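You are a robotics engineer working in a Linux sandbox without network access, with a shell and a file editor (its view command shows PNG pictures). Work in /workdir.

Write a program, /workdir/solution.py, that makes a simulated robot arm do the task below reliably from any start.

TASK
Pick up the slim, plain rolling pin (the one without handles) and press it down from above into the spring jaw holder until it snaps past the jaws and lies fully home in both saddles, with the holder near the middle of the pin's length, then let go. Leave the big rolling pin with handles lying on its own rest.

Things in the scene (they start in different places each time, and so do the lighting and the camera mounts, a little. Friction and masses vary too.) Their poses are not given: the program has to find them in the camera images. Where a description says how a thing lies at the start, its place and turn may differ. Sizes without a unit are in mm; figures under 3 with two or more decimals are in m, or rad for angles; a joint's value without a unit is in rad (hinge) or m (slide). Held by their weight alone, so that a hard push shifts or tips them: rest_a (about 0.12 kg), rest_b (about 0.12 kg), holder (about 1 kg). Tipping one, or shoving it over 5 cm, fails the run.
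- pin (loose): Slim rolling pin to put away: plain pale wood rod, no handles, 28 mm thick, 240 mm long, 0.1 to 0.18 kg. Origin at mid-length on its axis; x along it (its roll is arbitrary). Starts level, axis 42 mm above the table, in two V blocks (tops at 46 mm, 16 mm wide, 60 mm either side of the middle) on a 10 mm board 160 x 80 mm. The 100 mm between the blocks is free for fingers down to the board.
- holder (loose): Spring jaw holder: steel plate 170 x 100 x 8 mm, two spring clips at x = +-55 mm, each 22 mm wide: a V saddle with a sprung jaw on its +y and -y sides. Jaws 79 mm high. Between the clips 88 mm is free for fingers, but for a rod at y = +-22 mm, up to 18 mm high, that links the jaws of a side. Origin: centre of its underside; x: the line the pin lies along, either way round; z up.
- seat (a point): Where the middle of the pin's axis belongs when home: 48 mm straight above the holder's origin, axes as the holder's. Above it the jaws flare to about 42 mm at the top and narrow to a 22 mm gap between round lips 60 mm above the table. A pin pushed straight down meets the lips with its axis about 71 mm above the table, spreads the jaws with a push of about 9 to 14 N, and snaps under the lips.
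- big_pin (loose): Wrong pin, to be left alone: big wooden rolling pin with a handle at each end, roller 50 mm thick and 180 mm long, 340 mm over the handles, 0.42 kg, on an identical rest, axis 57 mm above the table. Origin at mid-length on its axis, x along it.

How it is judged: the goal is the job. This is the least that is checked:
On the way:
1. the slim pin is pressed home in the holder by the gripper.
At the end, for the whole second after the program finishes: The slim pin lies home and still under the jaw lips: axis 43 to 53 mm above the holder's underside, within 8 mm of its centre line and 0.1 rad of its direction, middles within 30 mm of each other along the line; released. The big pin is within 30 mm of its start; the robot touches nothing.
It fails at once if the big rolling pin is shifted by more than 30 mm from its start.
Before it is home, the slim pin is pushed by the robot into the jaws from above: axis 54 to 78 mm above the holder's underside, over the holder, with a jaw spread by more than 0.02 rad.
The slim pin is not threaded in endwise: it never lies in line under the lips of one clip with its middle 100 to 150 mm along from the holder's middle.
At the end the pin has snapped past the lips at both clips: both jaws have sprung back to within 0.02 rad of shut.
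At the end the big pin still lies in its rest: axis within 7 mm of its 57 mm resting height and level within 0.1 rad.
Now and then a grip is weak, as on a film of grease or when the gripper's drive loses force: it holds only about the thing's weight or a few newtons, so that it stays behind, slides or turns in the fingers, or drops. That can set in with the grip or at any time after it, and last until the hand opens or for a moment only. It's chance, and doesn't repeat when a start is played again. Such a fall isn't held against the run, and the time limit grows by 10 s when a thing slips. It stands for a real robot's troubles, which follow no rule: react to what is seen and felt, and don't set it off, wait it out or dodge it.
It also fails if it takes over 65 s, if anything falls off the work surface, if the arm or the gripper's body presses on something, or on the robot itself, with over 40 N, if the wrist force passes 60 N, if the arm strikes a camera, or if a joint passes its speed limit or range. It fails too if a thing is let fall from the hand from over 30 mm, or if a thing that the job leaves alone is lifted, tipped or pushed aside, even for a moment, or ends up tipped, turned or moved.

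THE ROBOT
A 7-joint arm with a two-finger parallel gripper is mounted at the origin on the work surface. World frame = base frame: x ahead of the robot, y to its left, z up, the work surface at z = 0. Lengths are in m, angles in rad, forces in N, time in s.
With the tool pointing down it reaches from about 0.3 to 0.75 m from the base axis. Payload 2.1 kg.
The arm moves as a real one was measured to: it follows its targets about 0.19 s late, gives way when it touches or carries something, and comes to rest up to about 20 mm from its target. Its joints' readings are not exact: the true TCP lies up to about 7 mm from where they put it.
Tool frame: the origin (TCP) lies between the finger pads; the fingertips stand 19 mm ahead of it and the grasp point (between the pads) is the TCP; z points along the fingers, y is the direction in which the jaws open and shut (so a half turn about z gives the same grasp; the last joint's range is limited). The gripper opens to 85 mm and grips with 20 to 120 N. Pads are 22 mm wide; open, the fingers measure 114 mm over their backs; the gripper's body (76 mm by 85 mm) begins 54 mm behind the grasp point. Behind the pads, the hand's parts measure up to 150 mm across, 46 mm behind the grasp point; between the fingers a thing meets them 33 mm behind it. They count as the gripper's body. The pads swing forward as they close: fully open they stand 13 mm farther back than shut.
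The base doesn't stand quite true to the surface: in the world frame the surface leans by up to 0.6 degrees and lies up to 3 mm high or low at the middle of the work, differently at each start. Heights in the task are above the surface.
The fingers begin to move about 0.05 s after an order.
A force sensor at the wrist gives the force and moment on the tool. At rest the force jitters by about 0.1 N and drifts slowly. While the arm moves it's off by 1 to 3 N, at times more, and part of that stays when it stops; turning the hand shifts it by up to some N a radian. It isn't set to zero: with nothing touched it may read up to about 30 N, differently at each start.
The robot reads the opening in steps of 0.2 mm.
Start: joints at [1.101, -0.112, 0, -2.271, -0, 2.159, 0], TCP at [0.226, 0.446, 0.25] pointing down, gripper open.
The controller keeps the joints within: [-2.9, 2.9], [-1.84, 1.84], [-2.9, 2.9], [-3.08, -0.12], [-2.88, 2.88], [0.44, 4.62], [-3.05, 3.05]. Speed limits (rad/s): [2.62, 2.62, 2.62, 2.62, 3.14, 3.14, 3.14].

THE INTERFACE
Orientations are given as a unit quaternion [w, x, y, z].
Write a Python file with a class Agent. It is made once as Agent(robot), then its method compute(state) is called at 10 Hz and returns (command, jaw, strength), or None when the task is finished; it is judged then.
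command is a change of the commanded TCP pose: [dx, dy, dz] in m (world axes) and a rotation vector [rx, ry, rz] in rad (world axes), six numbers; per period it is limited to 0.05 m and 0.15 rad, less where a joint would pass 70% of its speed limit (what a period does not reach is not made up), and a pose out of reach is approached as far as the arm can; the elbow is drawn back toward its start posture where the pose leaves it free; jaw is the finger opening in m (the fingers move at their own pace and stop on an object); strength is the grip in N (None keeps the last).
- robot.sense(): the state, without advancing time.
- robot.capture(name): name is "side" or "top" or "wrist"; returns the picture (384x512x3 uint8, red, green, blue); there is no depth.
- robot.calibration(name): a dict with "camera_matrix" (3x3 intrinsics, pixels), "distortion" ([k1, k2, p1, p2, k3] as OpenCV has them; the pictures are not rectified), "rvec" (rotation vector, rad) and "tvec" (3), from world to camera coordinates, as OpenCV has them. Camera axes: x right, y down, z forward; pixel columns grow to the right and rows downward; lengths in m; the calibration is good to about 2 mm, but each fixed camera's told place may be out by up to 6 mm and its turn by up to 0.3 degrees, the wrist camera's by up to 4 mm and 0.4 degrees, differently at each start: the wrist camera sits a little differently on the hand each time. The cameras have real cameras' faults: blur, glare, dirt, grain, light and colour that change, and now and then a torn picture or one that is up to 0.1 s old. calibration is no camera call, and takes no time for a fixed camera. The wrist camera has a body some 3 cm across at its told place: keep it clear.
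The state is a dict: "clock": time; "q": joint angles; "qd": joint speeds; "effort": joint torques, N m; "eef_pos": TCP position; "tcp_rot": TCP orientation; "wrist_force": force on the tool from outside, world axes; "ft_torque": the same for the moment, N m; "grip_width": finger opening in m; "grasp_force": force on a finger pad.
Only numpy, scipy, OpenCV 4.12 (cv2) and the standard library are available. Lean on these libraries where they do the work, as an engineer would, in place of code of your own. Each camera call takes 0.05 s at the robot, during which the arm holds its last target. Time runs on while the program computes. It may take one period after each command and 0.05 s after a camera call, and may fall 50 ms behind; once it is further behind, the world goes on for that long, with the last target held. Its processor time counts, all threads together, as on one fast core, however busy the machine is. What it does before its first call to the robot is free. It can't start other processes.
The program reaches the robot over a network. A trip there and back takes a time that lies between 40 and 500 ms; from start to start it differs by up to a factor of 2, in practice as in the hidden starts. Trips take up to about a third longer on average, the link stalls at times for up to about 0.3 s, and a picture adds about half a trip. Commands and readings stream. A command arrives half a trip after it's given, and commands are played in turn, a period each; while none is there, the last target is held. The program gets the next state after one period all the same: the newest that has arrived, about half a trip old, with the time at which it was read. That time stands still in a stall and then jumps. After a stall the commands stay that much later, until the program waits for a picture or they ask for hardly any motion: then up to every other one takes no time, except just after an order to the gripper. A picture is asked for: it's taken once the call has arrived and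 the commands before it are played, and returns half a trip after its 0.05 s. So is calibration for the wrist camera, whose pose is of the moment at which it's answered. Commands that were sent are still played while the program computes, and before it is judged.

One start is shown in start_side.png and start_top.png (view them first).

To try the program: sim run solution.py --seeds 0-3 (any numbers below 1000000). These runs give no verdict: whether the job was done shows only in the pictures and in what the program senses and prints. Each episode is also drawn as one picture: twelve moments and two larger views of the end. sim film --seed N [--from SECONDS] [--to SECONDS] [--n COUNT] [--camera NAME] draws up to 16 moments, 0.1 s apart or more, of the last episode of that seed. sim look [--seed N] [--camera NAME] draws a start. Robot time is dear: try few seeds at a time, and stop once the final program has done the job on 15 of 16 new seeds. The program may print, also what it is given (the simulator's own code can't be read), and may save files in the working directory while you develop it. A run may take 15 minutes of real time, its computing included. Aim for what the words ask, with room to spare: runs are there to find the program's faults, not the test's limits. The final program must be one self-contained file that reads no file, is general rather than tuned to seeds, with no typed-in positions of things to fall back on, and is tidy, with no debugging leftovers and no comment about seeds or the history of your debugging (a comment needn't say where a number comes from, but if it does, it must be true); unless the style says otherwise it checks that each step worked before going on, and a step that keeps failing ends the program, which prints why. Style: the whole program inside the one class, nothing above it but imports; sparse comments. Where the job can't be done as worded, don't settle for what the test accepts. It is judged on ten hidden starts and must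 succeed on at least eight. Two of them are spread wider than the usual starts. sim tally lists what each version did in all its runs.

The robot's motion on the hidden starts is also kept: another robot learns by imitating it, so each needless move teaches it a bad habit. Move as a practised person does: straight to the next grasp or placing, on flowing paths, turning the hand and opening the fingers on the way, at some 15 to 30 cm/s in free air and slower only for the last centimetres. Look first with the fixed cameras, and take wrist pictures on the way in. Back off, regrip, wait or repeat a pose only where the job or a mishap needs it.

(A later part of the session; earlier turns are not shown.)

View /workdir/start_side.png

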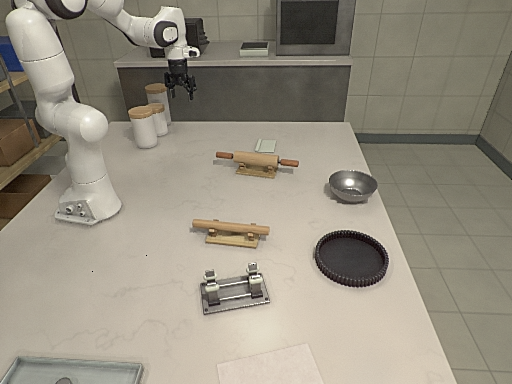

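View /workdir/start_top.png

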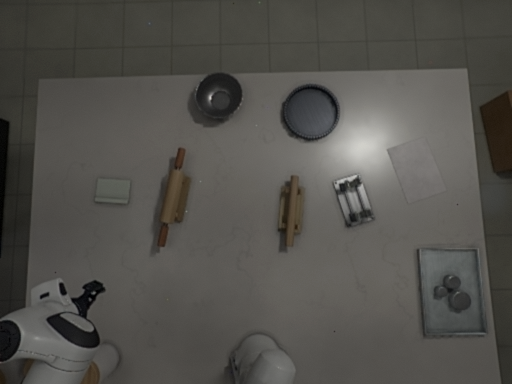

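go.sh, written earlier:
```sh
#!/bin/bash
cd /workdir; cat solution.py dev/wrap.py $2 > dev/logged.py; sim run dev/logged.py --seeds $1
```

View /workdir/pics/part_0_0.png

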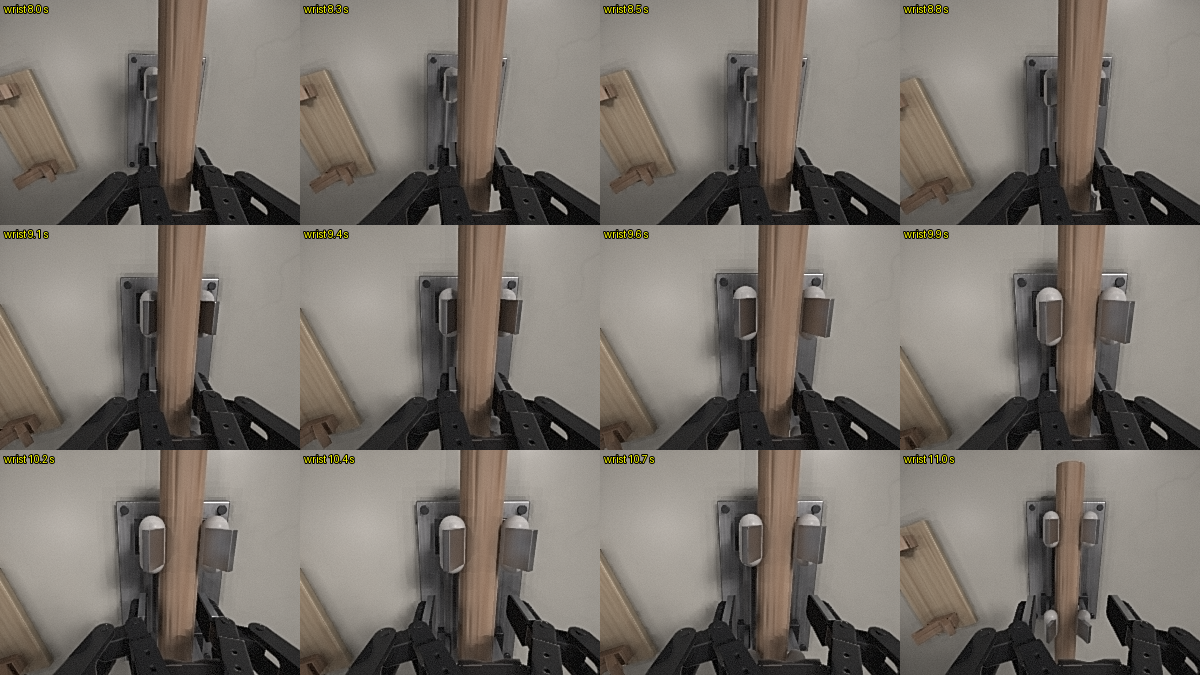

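```bash
cd /workdir; cat > dev/once.py <<'E'

Logged = Agent
class Agent(Logged):
    n = 0
    def grasp(s, pin):
        s.n += 1
        if s.n > 1: raise RuntimeError('dev: no second grasp')
        return (yield from super().grasp(pin))
E
dev/go.sh 0 dev/once.py | tee /tmp/o; cd dev; k=$(grep -o 'key .....' /tmp/o | cut -c5-); python3 show.py log $k 2.5; python3 show.py 1.3 $k
```

View /workdir/pics/a.png

```text
seed 0: ran (15.54 s, 0.47 s of it while the program computed)
  peaks (forces smoothed over 0.04 s; joint_speed as a share of its limit): {'wrist_N': 31.12, 'joint_speed': 0.26}
  printed:
       search pin [0.5424 0.0289 0.042  0.0206 0.    ] 0.62
       search holder [ 0.5843  0.2211  0.     -0.2649  0.    ] 0.71
    0.55 look_at_pin
       fit <lambd   [0.0028 0.001  0.0026 0.     0.    ] d [0.0028 0.001  0.0026 0.     0.    ] 0.75
       fit pin_ou   [0.5479 0.0266 0.0414 0.0071 0.    ] d [ 0.0056 -0.0023 -0.0006 -0.0135  0.    ] 0.99
    4.16 grasp
    5.84 carry
       fit pin_ou   [ 0.     -0.0005  0.0071 -0.0019 -0.0503] d [ 0.     -0.0005  0.0071 -0.0019 -0.0503] 0.76
       fit holder   [ 0.5884  0.2196 -0.0084 -0.3084  0.    ] d [ 0.0042 -0.0015 -0.0084 -0.0435  0.    ] 0.72
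    8.82 press
    12.43 let_go
    12.93 look_at_pin
       fit pin_ou   [ 0.5902  0.2205  0.0469 -0.2964  0.0472] d [ 0.0018  0.001  -0.0048  0.012   0.0472] 0.57
       fit holder   [ 0.5903  0.22    0.0059 -0.3042  0.    ] d [0.0019 0.0004 0.0142 0.0042 0.    ] 0.74
    The pin is home.
    14.07 
    key 9e921 trip 0.075
seed 0 drawn, picture: /workdir/pics/film_19_0.png
1 run
2.50 look_a [398.5 208.8 210.5] ref [456.7 141.8 190.2] e [  4.3   4.   -5.7 -16.6   8.8   3.9] F [ 1.4 -0.9  0. ] ld 0.0 w 62.0 g 0 cpu 0.000
2.60 look_a [415.1 183.8 204. ] ref [473.2 120.1 185.4] e [  6.1   4.7  -4.1 -16.6  10.8   7.2] F [ 1.1 -2.  -0.5] ld 0.0 w 62.0 g 0 cpu 0.001
2.70 look_a [432.9 159.9 198.2] ref [488.1 100.4 180.9] e [  6.5   4.8  -3.1 -10.6  11.8   7.2] F [ 1.5 -0.7 -1.1] ld 0.0 w 62.0 g 0 cpu 0.003
2.80 look_a [451.6 137.3 193.3] ref [501.4  82.9 176.6] e [ 5.4  4.2 -3.2 -1.8 12.4  5.5] F [ 2.7 -1.6 -1. ] ld 0.0 w 62.0 g 0 cpu 0.000
2.91 look_a [470.4 115.8 188.2] ref [512.8  67.9 172.7] e [ 3.9  2.8 -3.2  0.3  8.9  8.9] F [ 2.8 -2.1 -0.3] ld 0.0 w 62.0 g 0 cpu 0.000
3.00 look_a [484.9  99.2 183.7] ref [522.3  55.4 169.3] e [ 2.8  1.8 -2.7 -1.6  5.   9.3] F [ 2.  -2.9  0.2] ld 0.0 w 62.0 g 0 cpu 0.002
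3.10 look_a [499.1  82.4 178.7] ref [529.7  45.6 166.2] e [ 1.9  1.1 -2.  -2.6  2.1  7.7] F [ 3.  -1.2  0.2] ld 0.0 w 62.0 g 0 cpu 0.000
3.20 look_a [511.2  67.3 173.9] ref [535.3  38.3 163.6] e [ 1.4  0.7 -1.1 -2.4  0.2  5.6] F [ 2.2 -2.5 -0.3] ld 0.0 w 62.0 g 0 cpu 0.002
3.30 look_a [521.3  54.7 169.6] ref [539.   33.4 161.5] e [ 1.1  0.5 -0.4 -1.6 -0.8  3.5] F [ 2.5 -2.5 -0.7] ld 0.0 w 62.0 g 0 cpu 0.000
3.40 look_a [529.2  44.6 165.8] ref [541.2  30.5 159.8] e [ 1.   0.4  0.1 -0.5 -1.4  1.8] F [ 2.  -2.5  0.1] ld 0.0 w 62.0 g 0 cpu 0.000
3.50 look_a [535.   37.1 162.8] ref [542.1  29.2 158.6] e [ 0.9  0.4  0.4  0.3 -1.6  0.4] F [ 2.7 -1.9 -0.5] ld 0.0 w 62.0 g 0 cpu 0.000
3.60 look_a [539.   32.3 160.4] ref [542.4  28.9 157.7] e [ 0.7  0.2  0.5  0.4 -1.4 -0.2] F [ 2.2 -2.4 -0.8] ld 0.0 w 62.0 g 0 cpu 0.000
3.70 look_a [541.4  29.7 158.6] ref [542.4  28.9 157.3] e [ 0.4  0.   0.4  0.5 -0.8 -0.9] F [ 2.4 -2.3 -0.2] ld 0.0 w 62.0 g 0 cpu 0.000
3.81 look_a [542.5  28.4 157.3] ref [542.4  28.9 152.8] e [-0.1  0.4  0.2  0.4 -0.1 -0.9] F [ 2.4 -2.4 -0.5] ld 0.0 w 62.0 g 0 cpu 0.001
3.91 grasp  [542.8  28.4 156.9] ref [542.6  28.8 148.3] e [-0.7 -0.1 -2.2 -3.3  1.4 -0.4] F [ 2.4 -2.1 -0.2] ld 0.0 w 62.0 g 0 cpu 0.102
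4.34 grasp  [543.   28.5 150.2] ref [543.9  28.3 139.5] e [-0.4  0.3 -0.5 -1.2 -0.7 -0.7] F [ 2.2 -2.2 -0.8] ld 0.0 w 62.0 g 0 cpu 0.000
4.45 grasp  [542.9  28.4 148.9] ref [545.8  27.5 125.9] e [-0.2  0.4 -0.3 -0.3 -1.7 -1. ] F [ 2.4 -2.  -0.7] ld 0.0 w 62.0 g 0 cpu 0.000
4.54 grasp  [543.3  28.5 147.7] ref [547.4  26.8 108.8] e [-0.5  0.3 -0.4  0.  -0.4 -1.6] F [ 2.4 -1.9  0.5] ld 0.0 w 62.0 g 0 cpu 0.001
4.64 grasp  [544.   27.8 142.1] ref [547.9  26.6  90.4] e [-0.5  0.6 -0.2  1.2  2.1 -2.1] F [ 2.5 -2.2  0.7] ld 0.0 w 62.0 g 0 cpu 0.000
4.74 grasp  [544.7  27.2 130.2] ref [547.9  26.6  73.1] e [ 0.5  0.5 -0.   0.6  2.6  0.8] F [ 2.4 -2.8  0.8] ld 0.0 w 62.0 g 0 cpu 0.001
4.84 grasp  [545.5  27.  113.1] ref [547.9  26.6  58.6] e [ 1.5  0.   0.  -0.6  1.7  1.6] F [ 2.3 -2.4  0.5] ld 0.0 w 62.0 g 0 cpu 0.002
4.94 grasp  [546.2  27.   93.2] ref [547.9  26.6  48.8] e [ 1.6 -0.4 -0.  -1.3  1.   0.1] F [ 2.7 -2.   0.3] ld 0.0 w 62.0 g 0 cpu 0.000
5.05 grasp  [546.7  27.   72.3] ref [547.9  26.6  44.2] e [ 1.2 -0.4 -0.  -1.3  1.5 -1.3] F [ 2.5 -2.4 -0.6] ld 0.0 w 62.0 g 0 cpu 0.000
5.14 grasp  [546.6  26.8  57.2] ref [547.9  26.6  43.4] e [ 1.3 -0.2 -0.  -0.9  2.3 -2.1] F [ 1.5 -2.8 -2.1] ld 0.0 w 62.0 g 0 cpu 0.001
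5.24 grasp  [546.3  26.6  45.5] ref [547.9  26.6  43.4] e [ 1.7  0.   0.  -0.3  2.9 -2. ] F [ 2.6 -2.5 -0.9] ld 0.0 w 62.0 g 0 cpu 0.000
5.35 grasp  [546.4  26.1  39.5] ref [547.9  26.6  43.4] e [ 1.5  0.5  1.   0.7  3.1 -1.6] F [ 2.3 -1.8 -0.7] ld 0.0 w 62.0 g 0 cpu 0.000
5.44 grasp  [547.3  25.9  39. ] ref [547.9  26.6  43.4] e [ 0.6  0.7  4.1  1.1  3.5 -1.4] F [ 2.2 -2.3 -0.1] ld 0.0 w 62.0 g 0 cpu 0.001
5.54 grasp  [549.1  26.1  40.2] ref [547.9  26.6  43.4] e [-1.2  0.5  3.2  0.7  6.8 -1.4] F [ 2.6 -2.3 -0.3] ld 0.0 w 60.6 g 0 cpu 0.000
5.64 grasp  [550.2  26.5  40.9] ref [547.9  26.6  43.4] e [-2.2  0.1  2.5 -0.6  8.1 -1.5] F [ 2.2 -2.1 -0.3] ld 0.0 w 46.4 g 0 cpu 0.000
5.75 grasp  [550.1  27.   41. ] ref [547.9  26.6  43.4] e [-2.2 -0.4  2.3 -2.2  5.4 -1.5] F [2.5 1.3 1.1] ld 0.0 w 30.0 g 3 cpu 0.002
5.84 carry  [550.   27.2  41.7] ref [547.9  26.6  44.3] e [-2.  -0.5  1.7 -2.8  3.2 -1.1] F [ 2.6 -2.2 -1.7] ld 1.4 w 26.1 g 79 cpu 0.001
5.94 carry  [549.3  27.1  41.4] ref [547.9  26.6  49.5] e [-1.4 -0.5  1.9 -3.1  0.7 -0.7] F [ 2.8 -2.2 -1. ] ld 1.4 w 26.1 g 79 cpu 0.002
6.04 carry  [549.2  27.2  41.5] ref [547.9  26.6  60.6] e [-1.2 -0.5  1.7 -3.2 -0.1 -0.3] F [ 2.7 -2.2 -1.2] ld 1.4 w 26.1 g 79 cpu 0.000
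6.15 carry  [549.1  27.2  42.9] ref [547.9  26.6  76.8] e [-1.2 -0.5  0.3 -3.  -0.9  0. ] F [ 2.4 -2.  -2.5] ld 1.4 w 26.1 g 79 cpu 0.000
6.24 carry  [549.7  26.9  47.7] ref [548.1  27.3  95.7] e [-1.8 -0.3  0.1 -2.2  0.3  0.2] F [ 1.9 -2.3 -2.8] ld 1.4 w 26.1 g 79 cpu 0.000
6.34 carry  [550.3  26.6  58.3] ref [548.8  31.2 114.4] e [-2.4 -0.   0.1 -0.7  0.8  0.4] F [ 2.3 -2.3 -2.5] ld 1.4 w 26.1 g 79 cpu 0.002
6.45 carry  [550.4  26.9  76. ] ref [550.4  39.8 129.9] e [-2.4 -0.2  0.1 -0.3  0.2  0.8] F [ 2.4 -1.9 -2.6] ld 1.4 w 26.1 g 79 cpu 0.000
6.55 carry  [549.6  28.5  96.2] ref [553.   53.8 140.1] e [-1.4 -0.6  0.2 -1.8 -0.3  0.9] F [ 1.6 -3.2 -2.1] ld 1.4 w 26.1 g 79 cpu 0.000
6.64 carry  [548.3  32.5 115.2] ref [556.5  72.7 144.4] e [ 0.8  0.2 -0.1 -4.9  0.1 -0.5] F [ 2.6 -2.9 -1.2] ld 1.4 w 26.1 g 79 cpu 0.000
6.74 carry  [547.5  40.8 133.5] ref [560.8  95.4 145. ] e [ 3.5  2.  -2.9 -8.9  0.9 -3. ] F [ 1.7 -3.2 -0.5] ld 1.4 w 26.1 g 79 cpu 0.000
6.85 carry  [549.3  55.3 147.4] ref [565.4 120.2 145. ] e [  4.3   1.6  -7.8 -12.1   2.3  -1.6] F [ 2.9 -3.3  0.1] ld 1.4 w 26.1 g 79 cpu 0.000
6.95 carry  [552.6  73.7 153.7] ref [570.1 145.2 145. ] e [  4.1  -0.1  -9.8 -12.2   3.8   1.4] F [ 1.9 -3.3 -0.3] ld 1.4 w 26.1 g 79 cpu 0.000
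7.04 carry  [556.3  94.1 155.2] ref [574.5 168.7 145. ] e [  4.1  -0.6 -10.3 -10.6   4.6   1.8] F [ 2.1 -3.4 -0.5] ld 1.4 w 26.1 g 79 cpu 0.000
7.15 carry  [561.7 120.7 153.6] ref [578.2 188.8 144.9] e [ 3.7 -0.6 -8.6 -7.8  3.8  1.6] F [ 2.8 -2.4 -0.3] ld 1.4 w 26.1 g 79 cpu 0.000
7.25 carry  [567.  145.5 150.7] ref [581.1 204.3 144.1] e [ 3.1 -0.5 -5.7 -4.8  1.6  1.4] F [ 2.2 -2.4 -2.5] ld 1.4 w 26.1 g 79 cpu 0.000
7.34 carry  [571.5 166.4 148.3] ref [583.  214.5 142. ] e [ 2.4 -0.4 -3.3 -2.2 -0.5  0.2] F [ 3.5 -2.7 -1.6] ld 1.4 w 26.1 g 79 cpu 0.000
7.44 carry  [575.7 185.8 146.1] ref [584.  219.7 138.6] e [ 1.9 -0.3 -1.2  0.6 -3.2  1. ] F [ 2.3 -1.7 -2.2] ld 1.4 w 26.1 g 79 cpu 0.000
7.54 carry  [579.3 201.2 144.2] ref [584.3 221.1 134.2] e [ 1.3 -0.1 -0.   3.  -4.5  1.8] F [ 2.9 -1.7 -1.8] ld 1.4 w 26.1 g 79 cpu 0.002
7.64 carry  [582.3 212.  141.8] ref [584.3 221.1 129.5] e [ 0.4  0.4  0.5  4.2 -2.5  1.5] F [ 2.7 -2.3 -1.7] ld 1.4 w 26.1 g 79 cpu 0.000
7.74 carry  [583.3 218.  138.3] ref [584.3 221.1 120.5] e [ 0.5  0.9  0.3  5.3 -3.8  1.4] F [ 2.6 -2.  -1.6] ld 1.4 w 26.1 g 79 cpu 0.001
7.85 carry  [583.2 219.8 133.9] ref [584.5 221.  119.4] e [-1.2 -0.  -4.2  2.9  1.3 -0.7] F [ 2.7 -2.8 -1.4] ld 1.4 w 26.1 g 79 cpu 0.157
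8.33 carry  [584.9 221.2 120.6] ref [585.5 220.8 115.9] e [-0.5 -0.1 -1.1  3.5  3.4 -3.1] F [ 2.3 -3.4 -1.4] ld 1.4 w 26.1 g 79 cpu 0.001
8.43 carry  [585.  221.1 120.6] ref [587.  220.5 109.1] e [-0.7 -0.1 -0.6  2.8  1.9 -1.4] F [ 2.2 -3.3 -1.2] ld 1.4 w 26.1 g 79 cpu 0.000
8.53 carry  [585.  220.9 120.2] ref [588.  220.3 100.3] e [-0.5  0.2 -0.7  3.1  2.9 -2.2] F [ 2.3 -2.8 -0.9] ld 1.4 w 26.1 g 79 cpu 0.000
8.63 carry  [584.5 220.3 117. ] ref [588.3 220.2  91.4] e [ 0.7  0.6  0.4  0.9  3.7 -0.6] F [ 2.1 -3.6 -1.5] ld 1.4 w 26.1 g 79 cpu 0.000
8.72 carry  [584.2 219.4 111.4] ref [588.3 220.2  84.6] e [ 2.2  1.2  0.4  1.2  2.2 -1.1] F [ 2.8 -3.1 -0.8] ld 1.4 w 26.1 g 79 cpu 0.000
8.82 press  [585.9 218.7 103.1] ref [588.3 220.2  80.9] e [0. 0. 0. 0. 0. 0.] F [ 2.8 -2.9 -2.1] ld 1.4 w 26.1 g 79 cpu 0.000
8.93 press  [586.8 217.8  92.8] ref [588.3 220.2  78.4] e [0. 0. 0. 0. 0. 0.] F [ 1.7 -3.5 -1.8] ld 1.4 w 26.1 g 79 cpu 0.002
9.03 press  [587.5 217.9  85.1] ref [588.3 220.2  74.4] e [0. 0. 0. 0. 0. 0.] F [ 2.4 -3.9 -1.6] ld 1.4 w 26.1 g 79 cpu 0.000
9.13 press  [588.2 218.6  80.1] ref [588.3 220.2  68.2] e [0. 0. 0. 0. 0. 0.] F [ 2.5 -3.2 -1.9] ld 1.4 w 26.1 g 79 cpu 0.000
9.23 press  [588.3 219.   77.2] ref [588.3 220.2  60.6] e [0. 0. 0. 0. 0. 0.] F [ 2.3 -3.1 -1.6] ld 1.4 w 26.1 g 79 cpu 0.001
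9.32 press  [588.4 219.   74.6] ref [588.3 220.2  52.5] e [0. 0. 0. 0. 0. 0.] F [ 1.6 -3.5  1.4] ld 1.4 w 26.1 g 79 cpu 0.002
9.43 press  [588.8 219.   72.8] ref [588.3 220.2  44.9] e [0. 0. 0. 0. 0. 0.] F [ 0.3 -3.8  4.4] ld 1.4 w 26.1 g 79 cpu 0.000
9.53 press  [589.8 219.4  71.1] ref [588.3 220.2  38.7] e [0. 0. 0. 0. 0. 0.] F [ 0.6 -3.9  5.4] ld 1.4 w 26.1 g 79 cpu 0.000
9.62 press  [591.1 219.6  67.5] ref [588.3 220.2  34.7] e [0. 0. 0. 0. 0. 0.] F [ 1.8 -4.4  5.7] ld 0.2 w 26.1 g 79 cpu 0.000
9.72 press  [591.8 219.2  60.8] ref [588.3 220.2  32.9] e [0. 0. 0. 0. 0. 0.] F [ 2.5 -4.   2. ] ld -1.0 w 26.1 g 79 cpu 0.000
9.83 press  [590.8 219.   50. ] ref [588.3 220.2  32.6] e [0. 0. 0. 0. 0. 0.] F [ 0.3 -3.5  4.9] ld -2.2 w 26.1 g 79 cpu 0.001
9.93 press  [592.1 219.6  48.7] ref [588.3 220.2  32.6] e [0. 0. 0. 0. 0. 0.] F [-0.6 -4.4  8.8] ld -3.4 w 26.1 g 80 cpu 0.002
10.03 press  [592.1 219.6  48.6] ref [588.3 220.2  32.6] e [0. 0. 0. 0. 0. 0.] F [-0.3 -4.4  9.1] ld -4.6 w 26.1 g 80 cpu 0.003
10.13 press  [592.1 219.6  48.6] ref [588.3 220.2  32.6] e [0. 0. 0. 0. 0. 0.] F [-0.4 -4.6 10.6] ld -5.8 w 26.1 g 80 cpu 0.000
10.23 press  [592.  219.5  48.6] ref [588.3 220.2  32.6] e [0. 0. 0. 0. 0. 0.] F [ 0.1 -4.4 11.2] ld -7.0 w 26.1 g 80 cpu 0.001
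10.33 press  [592.  219.5  48.5] ref [588.3 220.2  32.6] e [0. 0. 0. 0. 0. 0.] F [ 0.5 -4.3 12.1] ld -8.2 w 26.1 g 80 cpu 0.001
10.43 press  [591.9 219.5  48.4] ref [588.3 220.2  32.6] e [0. 0. 0. 0. 0. 0.] F [ 0.6 -4.5 13.3] ld -9.4 w 26.1 g 80 cpu 0.000
10.53 press  [591.8 219.4  48.3] ref [588.3 220.2  32.6] e [0. 0. 0. 0. 0. 0.] F [ 0.7 -4.5 14.7] ld -10.6 w 26.1 g 80 cpu 0.003
10.63 press  [591.8 219.5  48.3] ref [588.3 220.2  32.6] e [0. 0. 0. 0. 0. 0.] F [ 0.7 -4.8 16. ] ld -11.2 w 26.1 g 80 cpu 0.001
10.72 press  [591.8 219.5  48.2] ref [588.3 220.2  32.6] e [0. 0. 0. 0. 0. 0.] F [ 0.6 -4.9 17.1] ld -11.8 w 26.1 g 80 cpu 0.000
10.82 press  [591.7 219.4  48.1] ref [588.3 220.2  32.6] e [0. 0. 0. 0. 0. 0.] F [ 0.5 -4.8 18.6] ld -12.4 w 26.1 g 80 cpu 0.000
10.93 press  [591.7 219.4  48.1] ref [588.3 220.2  32.6] e [0. 0. 0. 0. 0. 0.] F [ 0.4 -4.8 19.3] ld -13.0 w 26.1 g 81 cpu 0.000
11.03 press  [591.7 219.4  48.1] ref [588.3 220.2  32.6] e [0. 0. 0. 0. 0. 0.] F [ 0.4 -4.8 20.1] ld -13.6 w 26.1 g 81 cpu 0.000
11.13 press  [591.6 219.4  48. ] ref [588.3 220.2  32.6] e [0. 0. 0. 0. 0. 0.] F [ 0.4 -4.9 20.7] ld -14.2 w 26.1 g 81 cpu 0.000
11.22 press  [591.7 219.4  48. ] ref [588.3 220.2  32.6] e [0. 0. 0. 0. 0. 0.] F [ 0.4 -4.8 21.4] ld -14.8 w 26.1 g 81 cpu 0.003
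11.32 press  [591.6 219.4  48. ] ref [588.3 220.2  32.6] e [0. 0. 0. 0. 0. 0.] F [ 0.1 -4.7 22. ] ld -15.4 w 26.1 g 81 cpu 0.000
11.43 press  [591.6 219.4  48. ] ref [588.3 220.2  32.6] e [0. 0. 0. 0. 0. 0.] F [ 0.2 -4.8 22.8] ld -16.0 w 26.1 g 81 cpu 0.000
11.53 press  [591.6 219.3  48. ] ref [588.3 220.2  32.6] e [0. 0. 0. 0. 0. 0.] F [-0.  -4.8 23.7] ld -16.6 w 26.1 g 81 cpu 0.000
11.63 press  [591.6 219.4  47.9] ref [588.3 220.2  32.6] e [0. 0. 0. 0. 0. 0.] F [-0.1 -4.8 24.4] ld -17.2 w 26.1 g 81 cpu 0.000
11.72 press  [591.6 219.3  47.9] ref [588.3 220.2  32.6] e [0. 0. 0. 0. 0. 0.] F [-0.1 -4.8 24.9] ld -17.8 w 26.1 g 81 cpu 0.000
11.82 press  [591.6 219.3  47.9] ref [588.3 220.2  32.6] e [0. 0. 0. 0. 0. 0.] F [-0.  -4.8 25.7] ld -18.4 w 26.1 g 81 cpu 0.001
11.93 press  [591.6 219.3  47.8] ref [588.3 220.2  32.6] e [0. 0. 0. 0. 0. 0.] F [-0.  -4.8 26.3] ld -19.0 w 26.1 g 81 cpu 0.002
12.03 press  [591.5 219.3  47.8] ref [588.3 220.2  32.6] e [0. 0. 0. 0. 0. 0.] F [-0.1 -5.  27. ] ld -19.6 w 26.1 g 81 cpu 0.001
12.13 press  [591.5 219.3  47.8] ref [588.3 220.2  32.6] e [0. 0. 0. 0. 0. 0.] F [-0.3 -4.9 27.6] ld -20.2 w 26.1 g 81 cpu 0.000
12.23 press  [591.5 219.3  47.8] ref [588.3 220.2  32.6] e [0. 0. 0. 0. 0. 0.] F [-0.3 -4.8 28.4] ld -20.8 w 26.1 g 81 cpu 0.001
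12.32 press  [591.5 219.3  47.7] ref [588.3 220.2  32.6] e [0. 0. 0. 0. 0. 0.] F [-0.4 -4.9 29. ] ld -21.4 w 26.1 g 81 cpu 0.000
12.43 let_go [591.5 219.3  47.7] ref [589.9 219.8  40.1] e [0. 0. 0. 0. 0. 0.] F [-0.6 -4.8 29.9] ld -10.7 w 26.1 g 82 cpu 0.000
12.53 let_go [591.5 219.3  47.7] ref [591.5 219.3  47.7] e [0. 0. 0. 0. 0. 0.] F [-0.5 -4.9 30.6] ld -0.0 w 26.1 g 82 cpu 0.000
12.63 let_go [591.5 219.3  47.7] ref [591.5 219.3  47.7] e [0. 0. 0. 0. 0. 0.] F [-0.7 -4.9 31.5] ld -0.0 w 26.1 g 82 cpu 0.002
12.72 let_go [591.8 219.4  48.2] ref [591.5 219.3  47.7] e [0. 0. 0. 0. 0. 0.] F [ 1.  -3.5 15.6] ld -0.0 w 26.1 g 80 cpu 0.001
12.83 let_go [592.1 219.4  49.1] ref [591.5 219.3  47.7] e [0. 0. 0. 0. 0. 0.] F [ 3.9 -2.3  0.1] ld -0.0 w 27.5 g 2 cpu 0.000
12.93 look_a [590.5 218.7  48.7] ref [591.4 219.3  48.5] e [ 0.9  0.6 -1.  -0.4  4.3  1.8] F [ 2.1 -3.4 -0.4] ld -0.0 w 41.9 g 0 cpu 0.002
13.03 look_a [590.7 218.5  48.7] ref [591.3 219.3  53.5] e [ 0.8  0.8 -1.1 -0.8  4.2  2.3] F [ 2.6 -3.7 -0.2] ld -0.0 w 55.6 g 0 cpu 0.000
13.13 look_a [590.7 218.4  48.7] ref [591.  219.4  64.2] e [ 0.8  0.9 -0.3 -0.9  3.8  2.5] F [ 2.6 -3.4  0.2] ld -0.0 w 62.0 g 0 cpu 0.000
13.22 look_a [590.8 218.6  48.9] ref [590.6 219.4  80.4] e [ 0.6  0.7  0.3 -1.2  3.9  2.3] F [ 2.4 -3.6 -0.4] ld -0.0 w 62.0 g 0 cpu 0.000
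13.32 look_a [591.8 219.1  51.4] ref [590.1 219.4 100.2] e [-0.4  0.3  0.2 -2.5  5.5  1.9] F [ 2.5 -3.6 -1. ] ld -0.0 w 62.0 g 0 cpu 0.001
13.43 look_a [592.3 219.   60.3] ref [589.6 219.5 121. ] e [-1.2  0.4  0.1 -1.9  3.7 -1.3] F [ 2.  -2.8 -1. ] ld -0.0 w 62.0 g 0 cpu 0.000
13.53 look_a [593.1 218.6  74.4] ref [589.1 219.5 139.8] e [-2.3  0.8  0.  -0.5  1.3 -2. ] F [ 2.2 -2.5 -1.4] ld -0.0 w 62.0 g 0 cpu 0.002
13.63 look_a [593.7 218.1  97.3] ref [588.8 219.6 154.3] e [-3.5  1.3 -0.1  0.6 -1.9 -1.3] F [ 2.2 -3.5 -1.4] ld -0.0 w 62.0 g 0 cpu 0.001
13.72 look_a [593.4 218.  118.8] ref [588.4 219.6 166.6] e [-3.7  1.5 -0.1  1.  -4.6 -0.7] F [ 2.3 -2.7 -0.3] ld -0.0 w 62.0 g 0 cpu 0.002
```

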